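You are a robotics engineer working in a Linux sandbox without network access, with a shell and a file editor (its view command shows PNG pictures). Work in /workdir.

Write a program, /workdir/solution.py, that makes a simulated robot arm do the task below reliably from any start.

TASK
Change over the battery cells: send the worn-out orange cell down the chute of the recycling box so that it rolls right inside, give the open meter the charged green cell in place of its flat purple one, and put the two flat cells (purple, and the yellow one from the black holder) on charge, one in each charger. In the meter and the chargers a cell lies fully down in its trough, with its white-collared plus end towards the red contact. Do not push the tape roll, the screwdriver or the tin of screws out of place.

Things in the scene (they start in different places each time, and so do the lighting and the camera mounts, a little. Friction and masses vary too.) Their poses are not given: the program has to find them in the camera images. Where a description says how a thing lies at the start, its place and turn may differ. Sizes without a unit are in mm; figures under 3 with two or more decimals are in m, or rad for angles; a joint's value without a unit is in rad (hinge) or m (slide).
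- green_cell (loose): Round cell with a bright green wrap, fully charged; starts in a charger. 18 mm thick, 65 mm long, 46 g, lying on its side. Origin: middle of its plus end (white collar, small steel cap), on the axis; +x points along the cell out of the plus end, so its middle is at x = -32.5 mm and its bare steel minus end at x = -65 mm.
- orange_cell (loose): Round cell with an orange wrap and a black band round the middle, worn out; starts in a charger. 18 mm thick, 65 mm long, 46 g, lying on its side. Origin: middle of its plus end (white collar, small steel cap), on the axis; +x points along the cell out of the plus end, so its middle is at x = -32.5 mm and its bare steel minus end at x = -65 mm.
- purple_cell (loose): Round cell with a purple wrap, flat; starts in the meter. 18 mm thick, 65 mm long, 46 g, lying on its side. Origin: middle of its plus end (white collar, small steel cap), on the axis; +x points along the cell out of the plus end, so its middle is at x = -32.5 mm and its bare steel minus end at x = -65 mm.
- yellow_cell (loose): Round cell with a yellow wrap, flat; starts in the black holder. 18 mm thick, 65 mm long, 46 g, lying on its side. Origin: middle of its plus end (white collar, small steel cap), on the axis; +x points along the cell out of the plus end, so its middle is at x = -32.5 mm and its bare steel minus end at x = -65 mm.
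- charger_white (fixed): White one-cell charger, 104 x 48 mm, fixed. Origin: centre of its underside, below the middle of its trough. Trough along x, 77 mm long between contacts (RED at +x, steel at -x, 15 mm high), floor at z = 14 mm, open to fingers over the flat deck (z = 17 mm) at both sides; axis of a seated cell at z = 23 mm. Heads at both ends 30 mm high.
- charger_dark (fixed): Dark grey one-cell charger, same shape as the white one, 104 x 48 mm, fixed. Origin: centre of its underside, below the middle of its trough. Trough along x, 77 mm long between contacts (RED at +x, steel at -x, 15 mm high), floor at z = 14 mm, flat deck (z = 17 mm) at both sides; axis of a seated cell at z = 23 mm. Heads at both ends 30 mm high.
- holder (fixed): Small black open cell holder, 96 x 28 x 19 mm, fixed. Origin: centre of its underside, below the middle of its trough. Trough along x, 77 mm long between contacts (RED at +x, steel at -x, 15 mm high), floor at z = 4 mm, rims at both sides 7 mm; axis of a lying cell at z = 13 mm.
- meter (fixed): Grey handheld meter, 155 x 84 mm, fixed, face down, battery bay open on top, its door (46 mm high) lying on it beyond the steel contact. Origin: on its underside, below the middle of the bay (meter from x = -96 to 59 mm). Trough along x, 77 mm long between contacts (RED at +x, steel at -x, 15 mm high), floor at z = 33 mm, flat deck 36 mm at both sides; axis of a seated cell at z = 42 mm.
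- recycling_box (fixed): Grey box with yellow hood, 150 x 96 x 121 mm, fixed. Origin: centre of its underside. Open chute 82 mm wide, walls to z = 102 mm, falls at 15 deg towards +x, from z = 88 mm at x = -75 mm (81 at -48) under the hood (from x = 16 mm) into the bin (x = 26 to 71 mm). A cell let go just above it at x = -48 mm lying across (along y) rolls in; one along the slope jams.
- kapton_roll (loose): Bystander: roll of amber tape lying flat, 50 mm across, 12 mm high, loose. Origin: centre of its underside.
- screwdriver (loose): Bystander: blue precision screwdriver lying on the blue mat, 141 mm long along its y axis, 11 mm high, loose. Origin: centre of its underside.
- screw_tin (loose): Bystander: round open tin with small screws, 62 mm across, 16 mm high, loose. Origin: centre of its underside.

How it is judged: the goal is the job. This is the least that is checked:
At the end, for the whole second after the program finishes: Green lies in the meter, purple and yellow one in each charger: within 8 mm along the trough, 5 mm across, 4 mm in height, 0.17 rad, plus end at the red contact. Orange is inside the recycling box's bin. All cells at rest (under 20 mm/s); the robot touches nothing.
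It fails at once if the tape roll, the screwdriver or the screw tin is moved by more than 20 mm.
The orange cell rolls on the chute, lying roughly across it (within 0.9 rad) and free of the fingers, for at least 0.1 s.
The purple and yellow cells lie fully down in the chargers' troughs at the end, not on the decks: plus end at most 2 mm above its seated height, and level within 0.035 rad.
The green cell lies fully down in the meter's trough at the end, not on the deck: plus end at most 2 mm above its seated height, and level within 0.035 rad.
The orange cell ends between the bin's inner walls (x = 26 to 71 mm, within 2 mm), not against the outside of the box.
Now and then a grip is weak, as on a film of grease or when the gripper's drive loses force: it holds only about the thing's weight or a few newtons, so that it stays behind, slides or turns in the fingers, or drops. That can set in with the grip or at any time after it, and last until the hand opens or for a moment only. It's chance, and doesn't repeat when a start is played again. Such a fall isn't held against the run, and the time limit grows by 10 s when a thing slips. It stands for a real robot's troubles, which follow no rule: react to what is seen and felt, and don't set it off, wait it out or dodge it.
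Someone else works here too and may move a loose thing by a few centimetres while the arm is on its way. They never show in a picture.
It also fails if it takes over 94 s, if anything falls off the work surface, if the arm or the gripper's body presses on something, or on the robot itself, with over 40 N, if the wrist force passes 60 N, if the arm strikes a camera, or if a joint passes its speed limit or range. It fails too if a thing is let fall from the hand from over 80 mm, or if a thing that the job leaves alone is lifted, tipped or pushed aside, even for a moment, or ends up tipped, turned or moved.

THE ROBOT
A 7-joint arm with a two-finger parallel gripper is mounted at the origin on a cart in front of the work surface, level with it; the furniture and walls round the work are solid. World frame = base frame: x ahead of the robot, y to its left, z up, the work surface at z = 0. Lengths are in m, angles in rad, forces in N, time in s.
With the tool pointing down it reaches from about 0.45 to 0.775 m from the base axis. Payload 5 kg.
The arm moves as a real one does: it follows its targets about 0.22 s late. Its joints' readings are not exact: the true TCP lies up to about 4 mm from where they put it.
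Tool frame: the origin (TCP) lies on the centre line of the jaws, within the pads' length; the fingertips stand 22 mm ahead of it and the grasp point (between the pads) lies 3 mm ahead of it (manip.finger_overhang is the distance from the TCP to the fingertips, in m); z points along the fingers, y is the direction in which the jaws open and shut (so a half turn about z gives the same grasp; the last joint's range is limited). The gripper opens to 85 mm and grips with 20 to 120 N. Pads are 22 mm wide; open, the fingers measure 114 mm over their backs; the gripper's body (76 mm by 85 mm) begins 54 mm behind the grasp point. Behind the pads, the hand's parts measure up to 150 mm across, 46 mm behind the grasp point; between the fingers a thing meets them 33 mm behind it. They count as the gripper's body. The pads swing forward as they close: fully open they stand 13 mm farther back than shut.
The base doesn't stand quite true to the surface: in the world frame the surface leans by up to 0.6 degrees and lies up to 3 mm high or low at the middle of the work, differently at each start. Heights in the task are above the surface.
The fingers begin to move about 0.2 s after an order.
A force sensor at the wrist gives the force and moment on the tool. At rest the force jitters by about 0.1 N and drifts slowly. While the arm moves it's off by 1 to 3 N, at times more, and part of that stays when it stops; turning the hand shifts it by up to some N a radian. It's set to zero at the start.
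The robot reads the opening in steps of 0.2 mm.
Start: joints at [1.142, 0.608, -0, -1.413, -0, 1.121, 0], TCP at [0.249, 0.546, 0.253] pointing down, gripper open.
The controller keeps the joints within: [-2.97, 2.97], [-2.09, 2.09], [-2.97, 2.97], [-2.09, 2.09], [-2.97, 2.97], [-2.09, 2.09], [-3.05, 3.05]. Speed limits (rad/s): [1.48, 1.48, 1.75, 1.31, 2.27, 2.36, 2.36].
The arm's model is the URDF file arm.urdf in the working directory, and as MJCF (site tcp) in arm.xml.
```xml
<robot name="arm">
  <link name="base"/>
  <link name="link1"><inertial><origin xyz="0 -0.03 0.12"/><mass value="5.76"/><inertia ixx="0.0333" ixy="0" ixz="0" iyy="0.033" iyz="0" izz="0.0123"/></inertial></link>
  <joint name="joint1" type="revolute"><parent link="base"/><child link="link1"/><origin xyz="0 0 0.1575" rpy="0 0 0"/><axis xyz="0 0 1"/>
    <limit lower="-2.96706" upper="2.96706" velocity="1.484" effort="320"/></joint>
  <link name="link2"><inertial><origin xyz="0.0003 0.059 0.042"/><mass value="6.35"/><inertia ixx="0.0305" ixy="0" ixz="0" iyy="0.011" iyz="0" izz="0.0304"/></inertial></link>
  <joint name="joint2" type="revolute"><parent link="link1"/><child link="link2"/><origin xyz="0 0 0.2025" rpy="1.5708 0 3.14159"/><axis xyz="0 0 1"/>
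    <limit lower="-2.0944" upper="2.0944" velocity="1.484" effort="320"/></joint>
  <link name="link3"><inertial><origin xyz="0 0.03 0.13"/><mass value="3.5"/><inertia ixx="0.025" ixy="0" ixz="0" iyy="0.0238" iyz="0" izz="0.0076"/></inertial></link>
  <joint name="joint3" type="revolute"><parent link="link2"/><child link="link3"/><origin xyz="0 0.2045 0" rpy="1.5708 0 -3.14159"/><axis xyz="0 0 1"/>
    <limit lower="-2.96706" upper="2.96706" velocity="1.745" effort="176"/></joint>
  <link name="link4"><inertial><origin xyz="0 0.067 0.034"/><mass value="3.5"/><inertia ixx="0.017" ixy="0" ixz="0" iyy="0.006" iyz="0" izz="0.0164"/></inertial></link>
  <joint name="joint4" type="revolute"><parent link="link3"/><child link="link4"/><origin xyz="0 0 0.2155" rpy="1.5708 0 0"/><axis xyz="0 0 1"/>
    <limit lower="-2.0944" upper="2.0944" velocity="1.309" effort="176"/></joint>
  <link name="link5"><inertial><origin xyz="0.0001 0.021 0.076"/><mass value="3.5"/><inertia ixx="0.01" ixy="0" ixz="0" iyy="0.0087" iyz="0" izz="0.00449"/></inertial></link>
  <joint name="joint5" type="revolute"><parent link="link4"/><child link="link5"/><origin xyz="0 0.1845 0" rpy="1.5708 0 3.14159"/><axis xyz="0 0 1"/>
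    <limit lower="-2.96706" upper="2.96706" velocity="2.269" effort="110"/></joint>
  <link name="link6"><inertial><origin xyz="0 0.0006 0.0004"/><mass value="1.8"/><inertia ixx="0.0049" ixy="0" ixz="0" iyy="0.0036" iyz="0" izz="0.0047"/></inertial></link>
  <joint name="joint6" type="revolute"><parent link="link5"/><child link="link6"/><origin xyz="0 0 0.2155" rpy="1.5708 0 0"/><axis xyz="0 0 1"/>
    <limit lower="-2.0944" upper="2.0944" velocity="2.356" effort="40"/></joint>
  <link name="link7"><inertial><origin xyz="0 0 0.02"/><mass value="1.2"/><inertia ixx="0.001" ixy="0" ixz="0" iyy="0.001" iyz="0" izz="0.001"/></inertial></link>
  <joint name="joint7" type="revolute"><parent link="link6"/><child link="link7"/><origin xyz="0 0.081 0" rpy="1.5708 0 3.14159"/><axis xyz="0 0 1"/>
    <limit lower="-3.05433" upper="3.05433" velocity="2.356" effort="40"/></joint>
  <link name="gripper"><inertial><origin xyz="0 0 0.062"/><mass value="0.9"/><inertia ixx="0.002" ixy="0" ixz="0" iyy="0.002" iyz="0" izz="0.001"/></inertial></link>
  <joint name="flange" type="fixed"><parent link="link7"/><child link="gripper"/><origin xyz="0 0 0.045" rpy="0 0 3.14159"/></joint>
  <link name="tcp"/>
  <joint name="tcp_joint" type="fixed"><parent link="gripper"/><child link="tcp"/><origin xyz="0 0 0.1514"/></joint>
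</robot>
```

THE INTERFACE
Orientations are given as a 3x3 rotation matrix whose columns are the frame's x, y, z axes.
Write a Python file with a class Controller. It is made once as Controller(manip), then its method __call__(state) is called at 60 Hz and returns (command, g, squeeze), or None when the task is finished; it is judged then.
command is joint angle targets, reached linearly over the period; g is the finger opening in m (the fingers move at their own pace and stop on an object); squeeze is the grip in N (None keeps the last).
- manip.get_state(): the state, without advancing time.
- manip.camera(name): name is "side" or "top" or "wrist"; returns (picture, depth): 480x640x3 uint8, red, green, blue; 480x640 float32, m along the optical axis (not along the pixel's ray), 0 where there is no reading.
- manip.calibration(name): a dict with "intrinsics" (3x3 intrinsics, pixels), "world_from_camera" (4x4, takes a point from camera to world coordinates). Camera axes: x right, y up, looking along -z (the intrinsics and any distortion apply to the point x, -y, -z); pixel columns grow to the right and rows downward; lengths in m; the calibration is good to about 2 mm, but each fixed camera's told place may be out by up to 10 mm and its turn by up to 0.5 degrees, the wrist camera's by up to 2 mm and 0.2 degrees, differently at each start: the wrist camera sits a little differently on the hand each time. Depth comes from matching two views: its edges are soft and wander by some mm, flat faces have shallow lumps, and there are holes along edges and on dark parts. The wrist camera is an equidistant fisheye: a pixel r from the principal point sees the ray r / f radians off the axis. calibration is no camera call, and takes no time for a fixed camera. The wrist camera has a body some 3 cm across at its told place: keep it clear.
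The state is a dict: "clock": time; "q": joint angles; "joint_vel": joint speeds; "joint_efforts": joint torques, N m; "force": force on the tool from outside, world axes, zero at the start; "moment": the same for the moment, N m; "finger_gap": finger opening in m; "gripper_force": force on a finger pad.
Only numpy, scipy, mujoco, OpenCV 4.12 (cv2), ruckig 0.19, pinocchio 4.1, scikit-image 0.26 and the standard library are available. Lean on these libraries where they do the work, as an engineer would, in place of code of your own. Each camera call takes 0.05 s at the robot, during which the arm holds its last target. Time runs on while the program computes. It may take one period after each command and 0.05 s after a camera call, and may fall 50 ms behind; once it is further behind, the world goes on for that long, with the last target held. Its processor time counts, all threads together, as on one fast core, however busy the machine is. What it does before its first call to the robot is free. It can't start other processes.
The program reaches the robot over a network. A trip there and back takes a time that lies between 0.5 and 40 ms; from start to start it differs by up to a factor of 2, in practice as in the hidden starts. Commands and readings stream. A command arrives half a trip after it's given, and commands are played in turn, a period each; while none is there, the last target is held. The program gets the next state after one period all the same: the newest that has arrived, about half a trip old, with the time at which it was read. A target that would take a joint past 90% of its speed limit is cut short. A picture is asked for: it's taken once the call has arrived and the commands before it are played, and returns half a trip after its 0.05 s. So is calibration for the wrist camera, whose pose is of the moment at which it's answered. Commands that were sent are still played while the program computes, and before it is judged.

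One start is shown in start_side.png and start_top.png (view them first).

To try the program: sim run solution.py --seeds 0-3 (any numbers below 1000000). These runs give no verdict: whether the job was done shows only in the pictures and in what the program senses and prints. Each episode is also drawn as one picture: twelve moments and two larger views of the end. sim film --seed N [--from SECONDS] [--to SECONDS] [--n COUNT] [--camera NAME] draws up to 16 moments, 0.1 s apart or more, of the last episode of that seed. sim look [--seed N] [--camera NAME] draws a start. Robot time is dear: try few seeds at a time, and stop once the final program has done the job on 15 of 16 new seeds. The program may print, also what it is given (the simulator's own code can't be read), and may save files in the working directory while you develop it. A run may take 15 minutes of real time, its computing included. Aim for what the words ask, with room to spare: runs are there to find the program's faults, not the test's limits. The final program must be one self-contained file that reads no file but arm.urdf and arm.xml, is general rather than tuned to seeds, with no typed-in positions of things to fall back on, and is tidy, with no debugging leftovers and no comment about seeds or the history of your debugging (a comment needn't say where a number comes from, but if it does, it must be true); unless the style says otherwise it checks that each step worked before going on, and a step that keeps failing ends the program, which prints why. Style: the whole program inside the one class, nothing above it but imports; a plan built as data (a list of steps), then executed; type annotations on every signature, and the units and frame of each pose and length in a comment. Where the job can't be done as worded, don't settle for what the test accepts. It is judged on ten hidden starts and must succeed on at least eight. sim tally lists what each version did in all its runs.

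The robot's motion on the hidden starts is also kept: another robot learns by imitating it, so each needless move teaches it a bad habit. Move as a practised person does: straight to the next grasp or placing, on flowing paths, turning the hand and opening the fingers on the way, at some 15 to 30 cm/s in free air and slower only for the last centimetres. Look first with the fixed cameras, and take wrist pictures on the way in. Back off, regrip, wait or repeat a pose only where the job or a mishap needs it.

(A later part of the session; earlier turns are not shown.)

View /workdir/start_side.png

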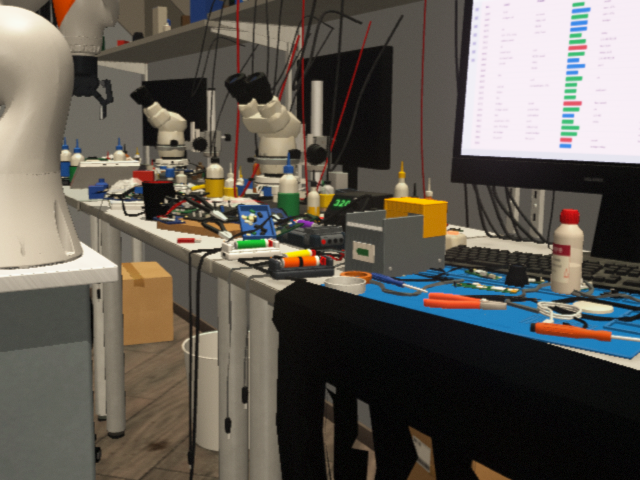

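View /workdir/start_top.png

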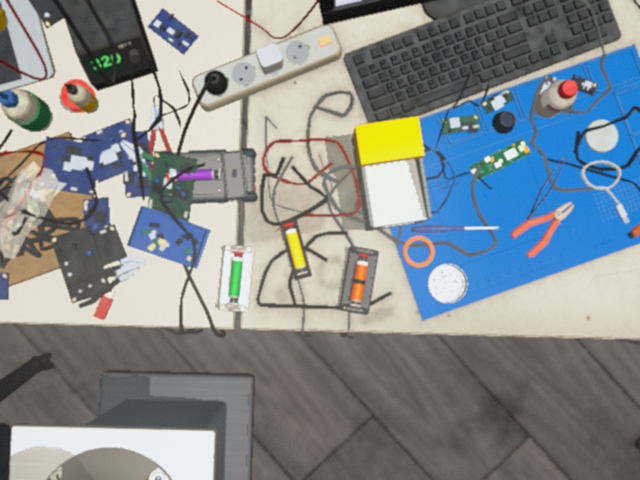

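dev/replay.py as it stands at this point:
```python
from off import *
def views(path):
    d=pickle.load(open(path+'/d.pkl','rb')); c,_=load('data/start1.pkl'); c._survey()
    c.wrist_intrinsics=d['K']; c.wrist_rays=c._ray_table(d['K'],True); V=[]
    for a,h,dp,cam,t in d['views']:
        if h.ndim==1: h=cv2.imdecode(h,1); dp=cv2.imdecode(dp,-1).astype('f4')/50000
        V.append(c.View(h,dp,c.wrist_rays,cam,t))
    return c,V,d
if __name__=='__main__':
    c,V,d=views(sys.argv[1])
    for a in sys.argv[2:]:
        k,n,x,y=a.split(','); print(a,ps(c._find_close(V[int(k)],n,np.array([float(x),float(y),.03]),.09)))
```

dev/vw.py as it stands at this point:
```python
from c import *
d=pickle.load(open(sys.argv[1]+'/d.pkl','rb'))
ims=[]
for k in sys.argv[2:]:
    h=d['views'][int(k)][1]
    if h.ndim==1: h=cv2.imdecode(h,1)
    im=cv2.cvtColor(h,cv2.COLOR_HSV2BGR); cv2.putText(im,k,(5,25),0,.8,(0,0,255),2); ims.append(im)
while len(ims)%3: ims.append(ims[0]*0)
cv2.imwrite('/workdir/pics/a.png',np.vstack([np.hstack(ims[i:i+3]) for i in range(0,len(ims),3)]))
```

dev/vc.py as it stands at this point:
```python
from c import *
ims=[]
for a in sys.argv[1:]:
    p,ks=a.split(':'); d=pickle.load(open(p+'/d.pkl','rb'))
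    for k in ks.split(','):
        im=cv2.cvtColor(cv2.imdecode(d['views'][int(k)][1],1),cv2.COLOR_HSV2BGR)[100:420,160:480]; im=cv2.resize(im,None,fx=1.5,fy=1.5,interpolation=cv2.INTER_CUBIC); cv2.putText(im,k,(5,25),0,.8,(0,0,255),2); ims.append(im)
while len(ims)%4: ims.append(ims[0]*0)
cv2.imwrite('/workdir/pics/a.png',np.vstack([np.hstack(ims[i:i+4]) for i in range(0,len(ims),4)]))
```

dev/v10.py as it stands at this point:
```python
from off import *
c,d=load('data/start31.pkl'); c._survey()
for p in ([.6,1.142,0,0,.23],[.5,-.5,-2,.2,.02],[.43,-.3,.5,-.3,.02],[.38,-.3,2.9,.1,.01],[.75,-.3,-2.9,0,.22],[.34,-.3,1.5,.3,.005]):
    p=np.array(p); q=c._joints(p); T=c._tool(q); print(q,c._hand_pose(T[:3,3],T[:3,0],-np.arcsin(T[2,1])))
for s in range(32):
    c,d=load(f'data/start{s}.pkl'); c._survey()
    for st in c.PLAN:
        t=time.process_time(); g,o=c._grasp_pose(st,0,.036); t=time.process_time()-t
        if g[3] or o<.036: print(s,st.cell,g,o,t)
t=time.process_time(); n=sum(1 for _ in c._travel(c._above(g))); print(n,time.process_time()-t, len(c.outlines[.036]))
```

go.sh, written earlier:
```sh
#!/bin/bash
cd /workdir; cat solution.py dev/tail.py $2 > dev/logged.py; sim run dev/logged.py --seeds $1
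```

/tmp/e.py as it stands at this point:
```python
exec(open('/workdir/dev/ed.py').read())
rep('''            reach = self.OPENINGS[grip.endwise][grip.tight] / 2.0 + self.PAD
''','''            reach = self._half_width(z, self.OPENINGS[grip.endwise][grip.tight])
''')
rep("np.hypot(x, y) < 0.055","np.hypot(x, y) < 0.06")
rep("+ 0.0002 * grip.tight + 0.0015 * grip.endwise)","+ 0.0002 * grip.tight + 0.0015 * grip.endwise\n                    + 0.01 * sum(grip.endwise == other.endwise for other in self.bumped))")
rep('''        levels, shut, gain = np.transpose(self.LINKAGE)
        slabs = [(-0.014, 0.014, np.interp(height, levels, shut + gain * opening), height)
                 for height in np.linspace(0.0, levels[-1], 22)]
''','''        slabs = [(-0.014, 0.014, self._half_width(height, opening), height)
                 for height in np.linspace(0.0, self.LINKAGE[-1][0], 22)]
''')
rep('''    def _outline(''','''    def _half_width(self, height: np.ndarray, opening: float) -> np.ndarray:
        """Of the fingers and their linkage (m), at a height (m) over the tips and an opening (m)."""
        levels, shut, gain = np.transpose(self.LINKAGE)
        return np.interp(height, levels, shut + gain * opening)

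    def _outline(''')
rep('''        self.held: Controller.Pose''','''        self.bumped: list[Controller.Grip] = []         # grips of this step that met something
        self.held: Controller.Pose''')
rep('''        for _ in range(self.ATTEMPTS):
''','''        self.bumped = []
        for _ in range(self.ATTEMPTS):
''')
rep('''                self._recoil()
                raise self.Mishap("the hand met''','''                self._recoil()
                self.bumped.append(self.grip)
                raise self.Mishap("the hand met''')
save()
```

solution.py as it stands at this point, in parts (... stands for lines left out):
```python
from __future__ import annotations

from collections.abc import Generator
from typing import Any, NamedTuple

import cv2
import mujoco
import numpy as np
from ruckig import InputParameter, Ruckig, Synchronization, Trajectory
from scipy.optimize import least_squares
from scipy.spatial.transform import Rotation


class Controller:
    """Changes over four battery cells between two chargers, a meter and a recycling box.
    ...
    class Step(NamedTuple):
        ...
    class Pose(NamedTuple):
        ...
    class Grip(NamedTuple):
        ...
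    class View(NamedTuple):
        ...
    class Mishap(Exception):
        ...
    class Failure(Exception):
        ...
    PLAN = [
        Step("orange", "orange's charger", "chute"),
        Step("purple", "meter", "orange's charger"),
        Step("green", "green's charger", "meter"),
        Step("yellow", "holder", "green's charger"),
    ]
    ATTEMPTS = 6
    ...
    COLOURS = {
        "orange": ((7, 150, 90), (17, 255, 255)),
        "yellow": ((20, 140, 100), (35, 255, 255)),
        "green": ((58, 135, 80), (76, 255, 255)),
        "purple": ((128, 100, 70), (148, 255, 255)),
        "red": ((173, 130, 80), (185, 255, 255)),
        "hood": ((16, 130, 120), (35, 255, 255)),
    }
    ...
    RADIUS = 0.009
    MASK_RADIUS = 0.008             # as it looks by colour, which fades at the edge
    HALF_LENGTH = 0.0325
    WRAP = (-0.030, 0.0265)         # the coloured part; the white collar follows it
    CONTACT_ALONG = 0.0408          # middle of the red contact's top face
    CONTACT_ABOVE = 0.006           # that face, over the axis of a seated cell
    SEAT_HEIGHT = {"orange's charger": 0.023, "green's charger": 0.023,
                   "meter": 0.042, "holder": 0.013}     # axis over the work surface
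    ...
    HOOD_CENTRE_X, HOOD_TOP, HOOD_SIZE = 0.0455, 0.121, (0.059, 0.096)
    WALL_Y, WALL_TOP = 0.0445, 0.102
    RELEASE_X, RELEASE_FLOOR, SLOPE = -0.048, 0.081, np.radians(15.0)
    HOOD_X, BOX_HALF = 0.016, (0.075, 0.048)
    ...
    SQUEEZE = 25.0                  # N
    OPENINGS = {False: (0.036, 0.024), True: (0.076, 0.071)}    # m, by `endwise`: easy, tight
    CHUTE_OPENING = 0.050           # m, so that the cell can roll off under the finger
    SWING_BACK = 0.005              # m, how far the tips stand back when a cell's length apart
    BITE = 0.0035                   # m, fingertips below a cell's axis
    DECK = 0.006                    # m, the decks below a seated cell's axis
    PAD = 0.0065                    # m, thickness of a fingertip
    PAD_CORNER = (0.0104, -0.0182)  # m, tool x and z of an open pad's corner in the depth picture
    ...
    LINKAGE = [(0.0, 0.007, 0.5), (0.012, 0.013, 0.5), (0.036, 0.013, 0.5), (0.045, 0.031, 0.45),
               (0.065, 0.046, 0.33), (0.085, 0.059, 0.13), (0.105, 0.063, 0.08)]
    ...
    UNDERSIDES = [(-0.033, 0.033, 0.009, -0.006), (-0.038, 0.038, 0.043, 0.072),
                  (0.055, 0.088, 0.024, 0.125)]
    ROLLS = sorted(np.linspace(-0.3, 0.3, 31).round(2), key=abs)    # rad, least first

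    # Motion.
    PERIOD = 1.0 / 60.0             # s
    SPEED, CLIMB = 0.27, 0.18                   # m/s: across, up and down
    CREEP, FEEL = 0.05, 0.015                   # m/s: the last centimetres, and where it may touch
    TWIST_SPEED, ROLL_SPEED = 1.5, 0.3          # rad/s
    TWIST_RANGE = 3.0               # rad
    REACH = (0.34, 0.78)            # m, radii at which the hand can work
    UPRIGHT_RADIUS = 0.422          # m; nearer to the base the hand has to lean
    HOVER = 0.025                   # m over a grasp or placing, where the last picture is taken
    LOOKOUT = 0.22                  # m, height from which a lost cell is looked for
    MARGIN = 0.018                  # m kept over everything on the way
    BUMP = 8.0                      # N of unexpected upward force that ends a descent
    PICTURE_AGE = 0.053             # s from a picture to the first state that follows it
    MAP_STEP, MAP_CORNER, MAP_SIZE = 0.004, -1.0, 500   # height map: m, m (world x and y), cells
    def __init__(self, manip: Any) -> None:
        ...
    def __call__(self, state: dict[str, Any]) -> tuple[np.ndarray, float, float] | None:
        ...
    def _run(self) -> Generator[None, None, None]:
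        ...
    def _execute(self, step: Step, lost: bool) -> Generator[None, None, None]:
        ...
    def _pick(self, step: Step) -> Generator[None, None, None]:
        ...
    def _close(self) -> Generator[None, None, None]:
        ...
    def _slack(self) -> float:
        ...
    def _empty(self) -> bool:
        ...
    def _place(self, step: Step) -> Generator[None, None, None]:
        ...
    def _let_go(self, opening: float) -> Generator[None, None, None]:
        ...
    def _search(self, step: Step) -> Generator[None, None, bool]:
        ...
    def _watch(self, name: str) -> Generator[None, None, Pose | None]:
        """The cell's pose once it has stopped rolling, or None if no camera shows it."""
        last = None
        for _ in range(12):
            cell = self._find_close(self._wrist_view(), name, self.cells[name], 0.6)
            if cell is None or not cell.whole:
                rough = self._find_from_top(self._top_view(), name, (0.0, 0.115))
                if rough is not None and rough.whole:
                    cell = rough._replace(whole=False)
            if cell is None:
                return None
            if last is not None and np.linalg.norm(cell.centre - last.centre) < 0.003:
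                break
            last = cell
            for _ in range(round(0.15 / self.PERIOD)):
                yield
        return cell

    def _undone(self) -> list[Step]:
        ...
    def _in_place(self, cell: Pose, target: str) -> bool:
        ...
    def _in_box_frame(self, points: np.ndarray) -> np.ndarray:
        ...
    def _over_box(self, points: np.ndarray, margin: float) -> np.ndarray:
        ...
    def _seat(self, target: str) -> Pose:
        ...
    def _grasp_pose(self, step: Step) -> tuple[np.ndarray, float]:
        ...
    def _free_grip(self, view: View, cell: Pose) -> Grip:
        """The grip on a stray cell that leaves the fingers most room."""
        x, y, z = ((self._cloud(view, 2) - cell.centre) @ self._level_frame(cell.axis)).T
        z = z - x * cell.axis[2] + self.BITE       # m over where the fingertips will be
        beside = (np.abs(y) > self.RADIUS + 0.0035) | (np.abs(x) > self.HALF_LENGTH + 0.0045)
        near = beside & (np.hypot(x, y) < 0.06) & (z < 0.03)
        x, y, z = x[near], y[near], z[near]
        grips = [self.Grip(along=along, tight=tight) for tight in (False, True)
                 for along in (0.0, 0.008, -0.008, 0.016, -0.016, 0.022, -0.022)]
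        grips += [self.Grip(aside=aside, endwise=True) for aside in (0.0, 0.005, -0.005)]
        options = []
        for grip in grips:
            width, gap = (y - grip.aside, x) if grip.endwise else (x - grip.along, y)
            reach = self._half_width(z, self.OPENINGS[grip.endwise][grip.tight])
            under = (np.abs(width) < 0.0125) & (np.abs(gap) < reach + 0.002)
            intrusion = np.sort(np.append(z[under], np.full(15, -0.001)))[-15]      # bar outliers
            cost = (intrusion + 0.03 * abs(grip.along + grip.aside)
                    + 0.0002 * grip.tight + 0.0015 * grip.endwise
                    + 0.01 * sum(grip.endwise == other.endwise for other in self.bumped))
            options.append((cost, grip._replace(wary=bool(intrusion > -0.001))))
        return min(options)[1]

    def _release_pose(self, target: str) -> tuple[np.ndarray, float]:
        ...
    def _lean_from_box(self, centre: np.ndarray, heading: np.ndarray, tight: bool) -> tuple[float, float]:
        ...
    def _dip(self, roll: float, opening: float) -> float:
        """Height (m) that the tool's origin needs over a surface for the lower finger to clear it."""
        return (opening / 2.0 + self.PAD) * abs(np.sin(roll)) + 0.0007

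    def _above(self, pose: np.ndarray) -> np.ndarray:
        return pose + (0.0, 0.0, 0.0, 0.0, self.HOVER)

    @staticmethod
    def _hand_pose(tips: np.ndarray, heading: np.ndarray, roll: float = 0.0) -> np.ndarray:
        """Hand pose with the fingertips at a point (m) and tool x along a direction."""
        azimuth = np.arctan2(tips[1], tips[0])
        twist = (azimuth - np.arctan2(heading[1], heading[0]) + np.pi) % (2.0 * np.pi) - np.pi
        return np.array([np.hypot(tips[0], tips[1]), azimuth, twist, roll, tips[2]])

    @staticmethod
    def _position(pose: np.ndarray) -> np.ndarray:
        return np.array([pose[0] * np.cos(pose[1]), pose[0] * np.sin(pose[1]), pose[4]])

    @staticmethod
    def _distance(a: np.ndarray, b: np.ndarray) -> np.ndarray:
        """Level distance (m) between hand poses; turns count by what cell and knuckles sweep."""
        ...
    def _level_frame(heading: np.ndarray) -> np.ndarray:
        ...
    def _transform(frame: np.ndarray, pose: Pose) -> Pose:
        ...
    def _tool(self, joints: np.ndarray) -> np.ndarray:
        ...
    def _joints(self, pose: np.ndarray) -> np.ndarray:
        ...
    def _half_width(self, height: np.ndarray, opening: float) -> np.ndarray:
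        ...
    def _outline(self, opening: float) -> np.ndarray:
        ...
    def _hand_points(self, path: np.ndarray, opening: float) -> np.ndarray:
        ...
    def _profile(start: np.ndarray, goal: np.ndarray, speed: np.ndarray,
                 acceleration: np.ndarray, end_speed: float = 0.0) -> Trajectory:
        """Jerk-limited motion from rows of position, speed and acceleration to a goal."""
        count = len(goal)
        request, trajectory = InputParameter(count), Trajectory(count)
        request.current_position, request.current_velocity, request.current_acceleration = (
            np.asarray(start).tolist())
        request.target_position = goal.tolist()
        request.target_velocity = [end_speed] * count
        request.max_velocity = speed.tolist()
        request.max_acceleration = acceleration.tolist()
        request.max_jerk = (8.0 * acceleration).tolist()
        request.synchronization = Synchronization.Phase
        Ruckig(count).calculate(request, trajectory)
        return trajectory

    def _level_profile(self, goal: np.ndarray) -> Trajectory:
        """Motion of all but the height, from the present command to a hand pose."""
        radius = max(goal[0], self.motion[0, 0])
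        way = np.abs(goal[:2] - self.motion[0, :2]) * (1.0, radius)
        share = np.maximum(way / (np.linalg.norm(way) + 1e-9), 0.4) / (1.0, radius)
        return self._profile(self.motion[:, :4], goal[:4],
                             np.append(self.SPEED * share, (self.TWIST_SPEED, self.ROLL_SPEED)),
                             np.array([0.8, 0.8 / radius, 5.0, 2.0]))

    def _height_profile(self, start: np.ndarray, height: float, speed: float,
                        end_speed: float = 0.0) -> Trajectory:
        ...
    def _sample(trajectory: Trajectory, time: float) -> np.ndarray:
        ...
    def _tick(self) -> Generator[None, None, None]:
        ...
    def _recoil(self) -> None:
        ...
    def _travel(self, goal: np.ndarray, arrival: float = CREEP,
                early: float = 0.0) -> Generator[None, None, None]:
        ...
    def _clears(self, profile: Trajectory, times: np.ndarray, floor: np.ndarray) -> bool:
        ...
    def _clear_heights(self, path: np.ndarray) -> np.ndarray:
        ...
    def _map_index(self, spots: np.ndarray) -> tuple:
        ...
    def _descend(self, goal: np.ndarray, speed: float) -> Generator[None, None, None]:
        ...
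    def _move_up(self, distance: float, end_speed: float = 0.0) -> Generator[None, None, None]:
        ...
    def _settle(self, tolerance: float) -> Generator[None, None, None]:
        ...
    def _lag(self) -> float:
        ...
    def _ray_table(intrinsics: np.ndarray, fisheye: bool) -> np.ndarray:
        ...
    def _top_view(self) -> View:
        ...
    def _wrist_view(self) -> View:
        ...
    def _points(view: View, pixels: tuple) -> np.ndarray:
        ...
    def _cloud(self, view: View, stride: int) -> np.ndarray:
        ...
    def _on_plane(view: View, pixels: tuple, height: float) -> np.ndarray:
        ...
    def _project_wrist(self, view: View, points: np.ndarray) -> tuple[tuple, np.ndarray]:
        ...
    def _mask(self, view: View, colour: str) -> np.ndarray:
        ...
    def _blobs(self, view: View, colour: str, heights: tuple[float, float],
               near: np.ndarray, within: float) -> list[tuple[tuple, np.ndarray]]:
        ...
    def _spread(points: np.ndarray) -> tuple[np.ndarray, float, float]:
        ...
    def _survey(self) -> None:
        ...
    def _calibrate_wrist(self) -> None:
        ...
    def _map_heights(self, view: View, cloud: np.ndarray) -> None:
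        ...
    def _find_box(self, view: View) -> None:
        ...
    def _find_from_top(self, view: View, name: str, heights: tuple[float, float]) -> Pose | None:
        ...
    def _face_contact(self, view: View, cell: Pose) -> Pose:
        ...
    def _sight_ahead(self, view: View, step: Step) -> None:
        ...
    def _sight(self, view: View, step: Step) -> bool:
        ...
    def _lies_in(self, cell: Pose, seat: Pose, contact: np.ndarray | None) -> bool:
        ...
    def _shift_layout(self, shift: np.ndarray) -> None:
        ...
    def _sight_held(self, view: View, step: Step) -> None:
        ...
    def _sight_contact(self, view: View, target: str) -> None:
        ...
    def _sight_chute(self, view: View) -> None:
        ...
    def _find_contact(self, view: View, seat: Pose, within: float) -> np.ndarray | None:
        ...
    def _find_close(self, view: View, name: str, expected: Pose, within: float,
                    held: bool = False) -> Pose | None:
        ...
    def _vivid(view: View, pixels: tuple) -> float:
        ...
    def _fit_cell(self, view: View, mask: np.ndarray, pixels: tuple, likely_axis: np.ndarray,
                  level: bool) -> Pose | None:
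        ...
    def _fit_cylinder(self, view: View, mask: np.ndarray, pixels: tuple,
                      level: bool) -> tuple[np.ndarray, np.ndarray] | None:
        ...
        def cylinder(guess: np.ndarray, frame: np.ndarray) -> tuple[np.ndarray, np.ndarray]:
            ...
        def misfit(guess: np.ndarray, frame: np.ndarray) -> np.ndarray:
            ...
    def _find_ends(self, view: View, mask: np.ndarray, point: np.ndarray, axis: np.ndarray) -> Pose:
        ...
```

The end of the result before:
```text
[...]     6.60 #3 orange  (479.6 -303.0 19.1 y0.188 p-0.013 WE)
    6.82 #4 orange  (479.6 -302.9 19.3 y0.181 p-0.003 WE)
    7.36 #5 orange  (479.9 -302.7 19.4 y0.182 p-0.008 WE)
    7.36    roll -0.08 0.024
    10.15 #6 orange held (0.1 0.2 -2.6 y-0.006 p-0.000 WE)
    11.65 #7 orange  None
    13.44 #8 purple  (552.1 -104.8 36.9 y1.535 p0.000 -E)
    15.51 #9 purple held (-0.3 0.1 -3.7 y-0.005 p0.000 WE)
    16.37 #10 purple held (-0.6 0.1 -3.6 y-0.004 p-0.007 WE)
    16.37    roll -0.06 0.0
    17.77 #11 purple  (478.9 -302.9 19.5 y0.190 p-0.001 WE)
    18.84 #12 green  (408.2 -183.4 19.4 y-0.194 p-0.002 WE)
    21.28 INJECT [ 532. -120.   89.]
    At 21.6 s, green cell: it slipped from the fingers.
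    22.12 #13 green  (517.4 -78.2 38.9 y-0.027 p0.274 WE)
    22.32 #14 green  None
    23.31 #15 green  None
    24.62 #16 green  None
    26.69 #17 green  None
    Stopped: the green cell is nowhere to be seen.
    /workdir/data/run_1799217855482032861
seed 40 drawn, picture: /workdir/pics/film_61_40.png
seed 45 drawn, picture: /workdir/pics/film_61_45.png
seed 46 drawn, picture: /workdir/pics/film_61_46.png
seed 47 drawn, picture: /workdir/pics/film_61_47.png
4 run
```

```bash
cd /workdir; mv data/run_1799217854921316686 data/r40; mv data/run_1799217855211986238 data/r46; mv data/run_1799217855482032861 data/r47; cat > dev/v12.py <<'E'
from replay import *
for r,a,b in (('r46',5.6,6.25),('r46',8.5,9.2),('r46',11.5,12.2),('r47',5.35,6.0)):
    c,V,d=views('data/'+r); print(r)
    print(' | '.join('%.2f g%.1f f%.0f z%.1f F%.0f'%(st['clock'],st['finger_gap']*1e3,st['gripper_force'],c._tool(st['q'])[2,3]*1e3,st['force'][2]) for st,m,o in d['log'][::2] if a<st['clock']<b))
c,V,d=views('data/r40'); v=V[14]; cell=c._find_close(v,'green',c.Pose(np.array([.399,-.312,.009]),np.array([1.,0,0])),.09)
import builtins,solution
solution.min=lambda o:([print(round(a*1e3,1),b) for a,b in o],builtins.min(o))[1]
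c._free_grip(v,cell)
E
python dev/v12.py; python dev/vw.py data/r47 13 14 15 16 17; cp pics/a.png pics/b.png; python dev/vc.py data/r40:14,19,20,21
```

View /workdir/pics/b.png

View /workdir/pics/a.png

```text
r46
5.61 g36.1 f0 z18.3 F0 | 5.64 g36.1 f0 z18.0 F0 | 5.67 g36.1 f0 z17.8 F0 | 5.71 g35.4 f0 z17.7 F0 | 5.74 g31.4 f0 z17.5 F0 | 5.78 g26.4 f0 z17.4 F0 | 5.81 g21.5 f0 z17.4 F0 | 5.84 g16.8 f26 z17.3 F13 | 5.88 g16.8 f27 z17.4 F7 | 5.91 g16.8 f27 z17.4 F7 | 5.94 g16.8 f27 z17.4 F8 | 5.97 g16.8 f27 z17.4 F6 | 6.01 g16.8 f26 z17.5 F2 | 6.04 g16.8 f26 z17.7 F-1 | 6.08 g16.8 f26 z18.1 F-1 | 6.11 g17.5 f13 z19.0 F-2 | 6.14 g17.7 f5 z20.3 F-1 | 6.17 g17.9 f1 z22.3 F-1 | 6.21 g16.8 f0 z24.8 F-1 | 6.24 g11.6 f0 z27.9 F-1
r46
8.53 g36.1 f0 z18.2 F0 | 8.56 g36.1 f0 z17.9 F0 | 8.59 g36.1 f0 z17.7 F0 | 8.62 g36.1 f0 z17.5 F0 | 8.66 g33.5 f0 z17.4 F0 | 8.69 g28.8 f0 z17.3 F0 | 8.72 g23.8 f0 z17.2 F0 | 8.76 g18.9 f0 z17.2 F0 | 8.79 g16.8 f27 z17.2 F9 | 8.82 g16.8 f27 z17.2 F7 | 8.86 g16.8 f27 z17.2 F8 | 8.89 g16.8 f27 z17.2 F8 | 8.93 g16.8 f26 z17.2 F5 | 8.96 g16.8 f26 z17.4 F-0 | 8.99 g16.8 f26 z17.7 F-1 | 9.03 g17.0 f22 z18.3 F-1 | 9.06 g17.7 f6 z19.4 F-2 | 9.09 g17.9 f2 z21.0 F-1 | 9.12 g17.2 f0 z23.3 F-1 | 9.16 g14.6 f0 z26.1 F-1 | 9.19 g9.2 f0 z29.5 F-1
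r46
11.51 g36.1 f0 z18.5 F0 | 11.54 g36.1 f0 z18.1 F0 | 11.57 g36.1 f0 z17.9 F0 | 11.61 g36.1 f0 z17.7 F0 | 11.64 g35.4 f0 z17.5 F0 | 11.68 g31.4 f0 z17.4 F0 | 11.71 g26.4 f0 z17.3 F0 | 11.74 g21.5 f0 z17.3 F0 | 11.78 g16.8 f26 z17.2 F13 | 11.81 g16.8 f27 z17.3 F8 | 11.84 g16.8 f27 z17.3 F8 | 11.88 g16.8 f27 z17.3 F8 | 11.91 g16.8 f27 z17.3 F7 | 11.94 g16.8 f26 z17.3 F2 | 11.97 g16.8 f26 z17.5 F-1 | 12.01 g16.8 f26 z18.0 F-1 | 12.04 g16.8 f26 z18.9 F-1 | 12.07 g16.8 f26 z20.2 F-1 | 12.11 g16.8 f26 z22.1 F-1 | 12.14 g16.8 f26 z24.7 F-2 | 12.18 g16.8 f26 z27.8 F-2
r47
5.37 g24.1 f0 z18.1 F-0 | 5.40 g24.1 f0 z17.6 F-0 | 5.43 g24.1 f0 z17.3 F-0 | 5.47 g24.1 f0 z17.0 F-0 | 5.50 g24.1 f0 z16.8 F-0 | 5.53 g23.4 f0 z16.6 F-0 | 5.57 g19.4 f0 z16.5 F-0 | 5.60 g16.8 f26 z16.5 F10 | 5.63 g16.8 f26 z16.5 F9 | 5.67 g16.8 f26 z16.5 F10 | 5.70 g16.8 f26 z16.5 F10 | 5.73 g16.8 f26 z16.5 F8 | 5.77 g16.8 f26 z16.6 F1 | 5.80 g16.8 f25 z16.9 F-1 | 5.83 g16.8 f25 z17.5 F-1 | 5.87 g17.5 f7 z18.6 F-2 | 5.90 g17.7 f3 z20.2 F-2 | 5.93 g17.9 f0 z22.4 F-2 | 5.97 g14.6 f0 z25.2 F-1
25.5 Grip(along=0.0, aside=0.0, endwise=False, tight=False, wary=True)
26.5 Grip(along=0.008, aside=0.0, endwise=False, tight=False, wary=True)
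25.2 Grip(along=-0.008, aside=0.0, endwise=False, tight=False, wary=True)
26.8 Grip(along=0.016, aside=0.0, endwise=False, tight=False, wary=True)
21.2 Grip(along=-0.016, aside=0.0, endwise=False, tight=False, wary=True)
27.3 Grip(along=0.022, aside=0.0, endwise=False, tight=False, wary=True)
16.4 Grip(along=-0.022, aside=0.0, endwise=False, tight=False, wary=True)
14.0 Grip(along=0.0, aside=0.0, endwise=False, tight=True, wary=True)
18.5 Grip(along=0.008, aside=0.0, endwise=False, tight=True, wary=True)
15.3 Grip(along=-0.008, aside=0.0, endwise=False, tight=True, wary=True)
22.7 Grip(along=0.016, aside=0.0, endwise=False, tight=True, wary=True)
6.3 Grip(along=-0.016, aside=0.0, endwise=False, tight=True, wary=True)
23.6 Grip(along=0.022, aside=0.0, endwise=False, tight=True, wary=True)
1.3 Grip(along=-0.022, aside=0.0, endwise=False, tight=True, wary=True)
14.9 Grip(along=0.0, aside=0.0, endwise=True, tight=False, wary=True)
24.1 Grip(along=0.0, aside=0.005, endwise=True, tight=False, wary=True)
13.2 Grip(along=0.0, aside=-0.005, endwise=True, tight=False, wary=True)
```

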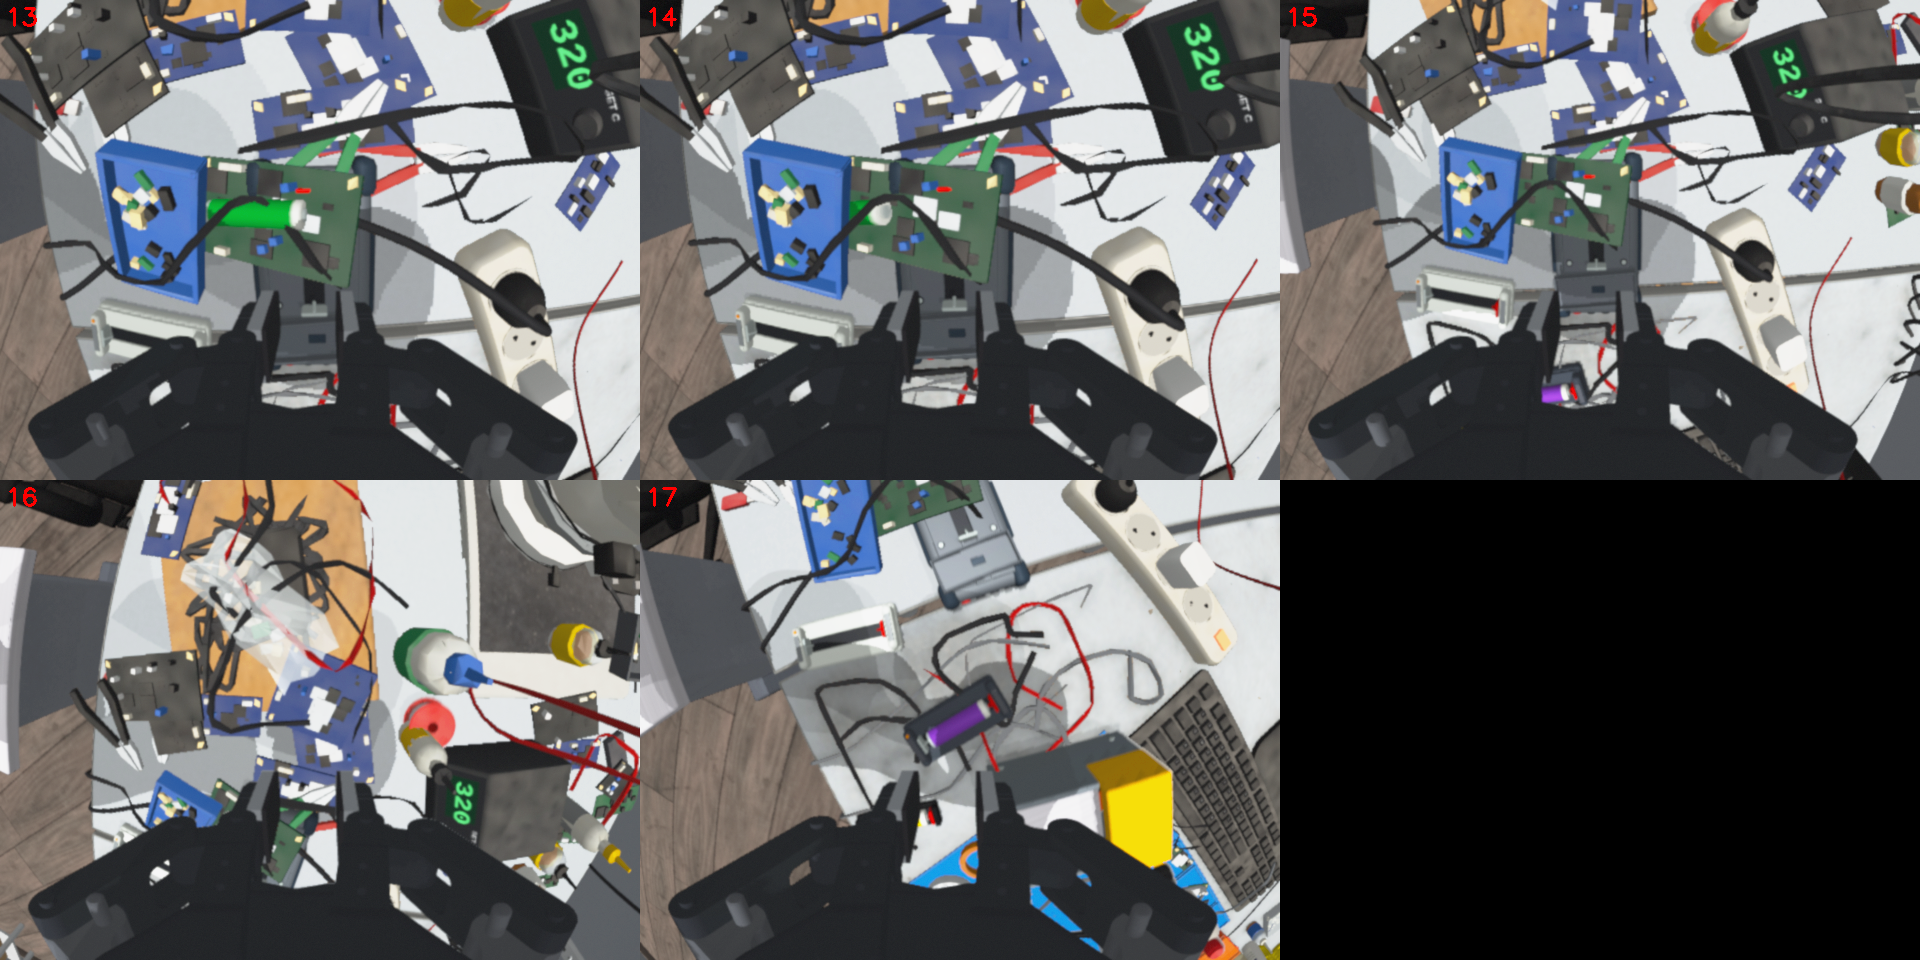

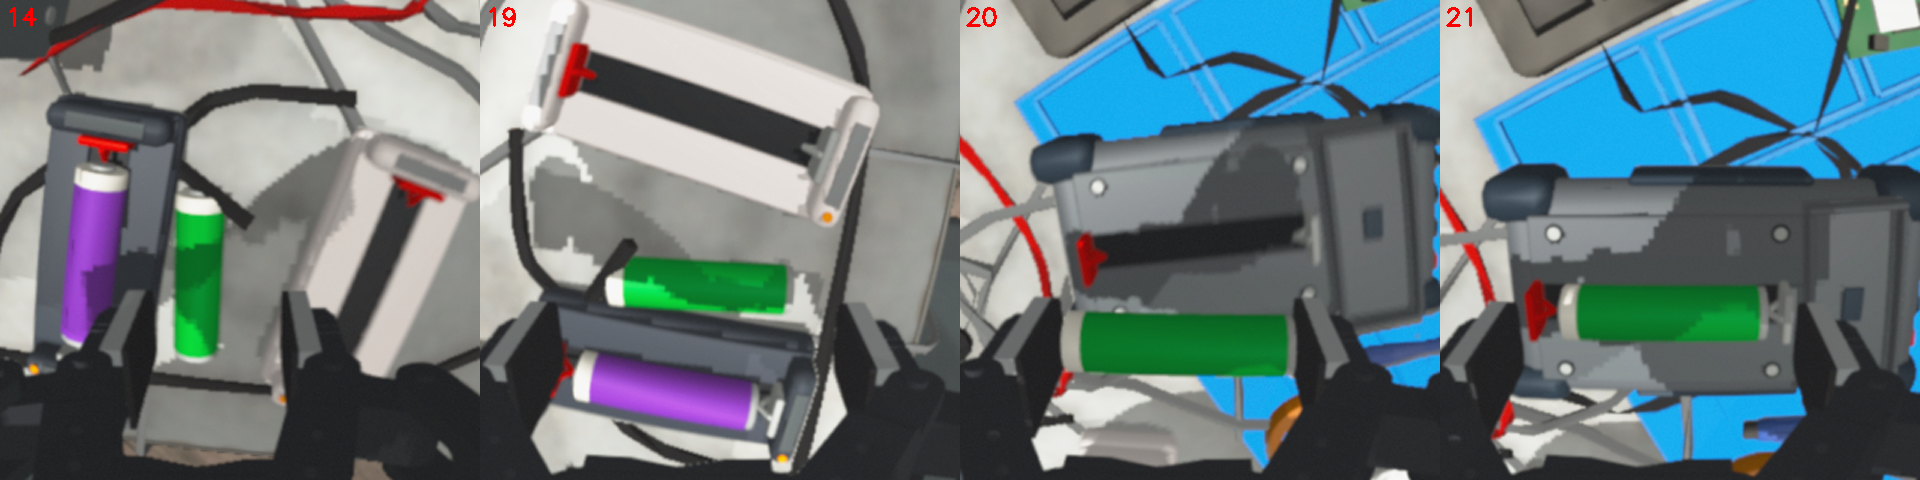

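```bash
cd /workdir; cat > /tmp/e.py <<'E'
exec(open('/workdir/dev/ed.py').read())
rep("InputParameter, Ruckig, Synchronization","InputParameter, Ruckig, RuckigError, Synchronization")
rep('''    @staticmethod
    def _profile(start: np.ndarray, goal: np.ndarray, speed: np.ndarray,''','''    def _profile(self, start: np.ndarray, goal: np.ndarray, speed: np.ndarray,''')
between("        request.max_jerk =","    def _level_profile",'''        request.synchronization = Synchronization.Phase
        # Ruckig can fail by rounding where two kinds of profile meet; another jerk avoids that.
        for jerk in (8.3, 7.7, 7.1, 6.3):       # 1/s, as a multiple of the acceleration
            request.max_jerk = (jerk * acceleration).tolist()
            with suppress(RuckigError):
                if Ruckig(count).calculate(request, trajectory) == Result.Working:
                    return trajectory
        raise self.Failure("no smooth motion could be planned")

''')
rep("InputParameter, Ruckig, RuckigError","InputParameter, Result, Ruckig, RuckigError")
rep("from typing import","from contextlib import suppress\nfrom typing import")
rep("grip._replace(wary=bool(intrusion > -0.001))","grip._replace(wary=bool(intrusion > -0.001 or grip != self.Grip()))")
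rep("            last = cell\n","            last = self.cells[name] = cell\n")
rep("CREEP, FEEL = 0.05, 0.015 ","CREEP, FEEL = 0.045, 0.015")
save()
E
python /tmp/e.py; python dev/v10.py | tail -8; rm -r data/run_*; dev/go.sh 50-53 | cut -c1-150 | grep -v -e '  seat' -e '  chute' -e recoil -e after > /tmp/o; cat /tmp/o
cat > dev/pl.py <<'E'
from replay import *
c,V,d=views(sys.argv[1]); L=d['log']; t=np.array([s['clock'] for s,_,_ in L]); P=np.array([c._tool(s['q'])[:3,3] for s,_,_ in L]); g=np.array([s['finger_gap'] for s,_,_ in L]); q7=np.array([s['q'][6] for s,_,_ in L])
tt=np.arange(0,t[-1],.05); Q=np.stack([np.interp(tt,t,P[:,i]) for i in range(3)],1); v=np.linalg.norm(np.gradient(Q,.05,axis=0),axis=1)
im=np.full((1000,1700,3),255,'u1')
def pl(x,y,col): cv2.polylines(im,[np.int32(np.stack([x,y],1))],False,col,2)
for k in range(4): cv2.line(im,(0,400-k*120),(1700,400-k*120),(200,200,200))
pl(tt*60,400-v*1200,(0,0,255)); pl(t*60,400-P[:,2]*1200,(255,0,0)); pl(t*60,400-g*1200,(0,150,0))
for a,*_ in d['views']: cv2.line(im,(int(a*60),400),(int(a*60),420),(0,0,0),2)
pl(850-P[:,1]*1400,1400-P[:,0]*1400,(0,0,0)); pl(850-P[:,1]*1400,990-P[:,2]*1000,(255,0,0))
cv2.imwrite('pics/a.png',im)
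E
python dev/pl.py $(grep data/run /tmp/o | head -1)
```

View /workdir/pics/a.png

```text
[ 1.142   0.6092  0.     -1.4145  0.      1.1179  0.    ] [ 0.6    1.142 -0.     0.     0.23 ]
[-0.4554  0.8559  0.     -1.6501 -0.1017  0.8239 -1.8792] [ 0.5  -0.5  -2.    0.2   0.02]
[-0.1371  0.7735  0.     -1.8864 -0.3682  0.7039  0.9712] [ 0.43 -0.3   0.5  -0.3   0.02]
[-0.2313  0.7157  0.     -2.0489 -0.173   0.5308  3.    ] [ 0.38   -0.3     2.7788  0.0404  0.01  ]
[-0.3     1.0082  0.     -0.7249  0.      1.4085 -2.9   ] [ 0.75 -0.3  -2.9   0.    0.22]
[-0.3146  0.7589  0.     -2.0222  0.0267  0.6665  1.4683] [ 0.34   -0.3     1.5125 -0.3035  0.005 ]
seed 50: ran (29.0 s, 0.24 s of it while the program computed)
  peaks (forces smoothed over 0.04 s; joint_speed as a share of its limit): {'wrist_N': 9.04, 'joint_speed': 0.65}
  printed:
    4.12 #1 orange  (393.8 -281.4 21.2 y0.017 p-0.000 -E)
    4.12 #1 purple  (554.9 -435.9 37.9 y1.739 p0.016 WE)
    4.86 #2 orange  (394.1 -280.6 20.3 y0.023 p-0.006 WE)
    7.61 #3 orange held (-0.0 -0.2 -3.8 y-0.002 p0.008 WE)
    9.15 #4 orange  None
    10.47 #5 purple  (555.6 -438.0 36.8 y1.749 p0.015 WE)
    13.66 #6 purple held (0.7 -0.2 -3.9 y0.002 p-0.010 WE)
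    15.14 #7 purple  (394.2 -280.6 20.7 y0.031 p-0.011 WE)
    16.18 #8 green  (410.5 -182.2 21.6 y0.244 p-0.005 WE)
    19.34 #9 green held (0.1 -0.2 -2.9 y0.005 p0.007 WE)
    20.79 #10 green  (555.9 -438.4 37.2 y1.749 p0.008 WE)
    22.47 #11 yellow  (472.9 -345.2 10.0 y0.102 p-0.007 WE)
    25.39 #12 yellow held (0.1 -0.2 -3.0 y-0.000 p0.001 WE)
    26.83 #13 yellow  (410.1 -182.4 21.9 y0.240 p-0.010 WE)
    All four cells are in place.
    /workdir/data/run_1799218033603249152
seed 51: ran (27.81 s, 0.22 s of it while the program computed)
  peaks (forces smoothed over 0.04 s; joint_speed as a share of its limit): {'wrist_N': 9.22, 'joint_speed': 0.63}
  printed:
    3.62 #1 orange  (411.2 -193.3 18.4 y0.112 p-0.000 -E)
    3.62 #1 purple  (573.7 -193.2 37.7 y1.755 p0.004 WE)
    4.27 #2 orange  (411.8 -191.9 19.0 y0.116 p-0.004 WE)
    7.33 #3 orange held (-0.1 -0.1 -3.0 y-0.007 p-0.006 WE)
    8.77 #4 orange  None
    10.21 #5 purple  (574.2 -193.2 38.5 y1.754 p-0.006 WE)
    13.16 #6 purple held (0.1 -0.0 -3.1 y0.001 p0.001 WE)
    14.58 #7 purple  (412.9 -191.8 18.9 y0.124 p0.005 WE)
    15.55 #8 green  (455.0 -293.1 19.2 y-0.128 p0.006 WE)
    18.59 #9 green held (0.1 -0.1 -3.4 y0.002 p-0.005 WE)
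    20.01 #10 green  (574.4 -193.2 38.3 y1.752 p-0.002 WE)
    21.84 #11 yellow  (394.3 -404.4 10.3 y0.291 p0.005 WE)
    24.30 #12 yellow held (-0.0 -0.0 -2.6 y-0.004 p-0.004 WE)
    25.70 #13 yellow  (455.8 -292.9 20.0 y-0.125 p0.011 WE)
    All four cells are in place.
    /workdir/data/run_1799218033347352993
seed 52: ran (27.82 s, 0.2 s of it while the program computed)
  peaks (forces smoothed over 0.04 s; joint_speed as a share of its limit): {'wrist_N': 9.63, 'joint_speed': 0.63}
  printed:
    3.70 #1 orange  (405.7 -186.9 21.8 y-0.229 p-0.002 WE)
    4.31 #2 orange  (405.8 -186.9 21.2 y-0.243 p-0.012 WE)
    7.30 #3 orange held (-0.0 0.1 -2.7 y-0.011 p0.005 WE)
    8.82 #4 orange  None
    10.22 #5 purple  (553.2 -437.1 38.7 y1.418 p-0.003 WE)
    13.46 #6 purple held (-0.3 -0.1 -2.6 y0.002 p-0.006 WE)
    14.90 #7 purple  (405.0 -186.8 21.3 y-0.233 p-0.009 WE)
    16.17 #8 green  (402.7 -365.1 20.2 y-0.236 p-0.006 WE)
    19.09 #9 green held (-0.1 -0.0 -3.0 y0.001 p0.006 WE)
    20.52 #10 green  (553.0 -438.1 37.9 y1.419 p0.001 WE)
    21.98 #11 yellow  (407.6 -281.2 10.7 y0.060 p-0.010 WE)
    24.27 #12 yellow held (0.2 0.0 -2.8 y0.005 p0.009 WE)
    25.70 #13 yellow  (402.7 -365.5 19.9 y-0.243 p-0.010 WE)
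    All four cells are in place.
    /workdir/data/run_1799218033253679971
seed 53: ran (31.71 s, 0.24 s of it while the program computed)
  peaks (forces smoothed over 0.04 s; joint_speed as a share of its limit): {'wrist_N': 10.24, 'joint_speed': 0.63}
  printed:
    4.32 #1 orange  (415.0 -375.1 23.1 y0.123 p-0.000 -E)
    4.32 #1 purple  (531.5 -119.2 40.0 y1.681 p-0.005 WE)
    5.15 #2 orange  (416.2 -373.4 23.4 y0.090 p-0.012 WE)
    8.10 #3 orange held (0.2 -0.0 -3.8 y-0.004 p0.009 WE)
    9.64 #4 orange  None
    11.42 #5 purple  (532.8 -117.8 40.8 y1.684 p-0.003 WE)
    14.53 #6 purple held (-0.8 0.0 -3.9 y0.009 p0.001 WE)
    15.99 #7 purple  (416.8 -373.4 23.7 y0.102 p-0.005 WE)
    16.97 #8 green  (435.9 -281.1 23.2 y0.240 p-0.000 -E)
    18.87 #9 green held (0.5 0.1 -3.7 y0.008 p0.008 WE)
    19.72 #10 green held (0.1 0.1 -3.7 y0.004 p0.010 WE)
    21.16 #11 green  (532.8 -117.1 41.3 y1.683 p-0.001 WE)
    22.78 #12 yellow  (388.8 -184.5 13.4 y-0.134 p-0.005 WE)
    At 24.3 s, yellow cell: it slipped from the fingers.
    24.95 #13 yellow  (387.9 -184.8 13.7 y-0.095 p-0.010 WE)
    25.16 #14 yellow  (388.7 -184.6 13.8 y-0.112 p-0.003 WE)
    25.72 #15 yellow  (388.1 -184.3 13.4 y-0.129 p-0.009 WE)
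    28.08 #16 yellow held (0.2 0.1 -3.8 y0.004 p0.008 WE)
    29.55 #17 yellow  (437.3 -281.2 23.5 y0.229 p-0.013 WE)
    All four cells are in place.
    /workdir/data/run_1799218033507462419
seed 50 drawn, picture: /workdir/pics/film_65_50.png
seed 51 drawn, picture: /workdir/pics/film_65_51.png
seed 52 drawn, picture: /workdir/pics/film_65_52.png
seed 53 drawn, picture: /workdir/pics/film_65_53.png
4 run
Traceback (most recent call last):
  File "/workdir/dev/v10.py", line 8, in <module>
    t=time.process_time(); g,o=c._grasp_pose(st,0,.036); t=time.process_time()-t
                               ~~~~~~~~~~~~~^^^^^^^^^^^
TypeError: Controller._grasp_pose() takes 2 positional arguments but 4 were given
```

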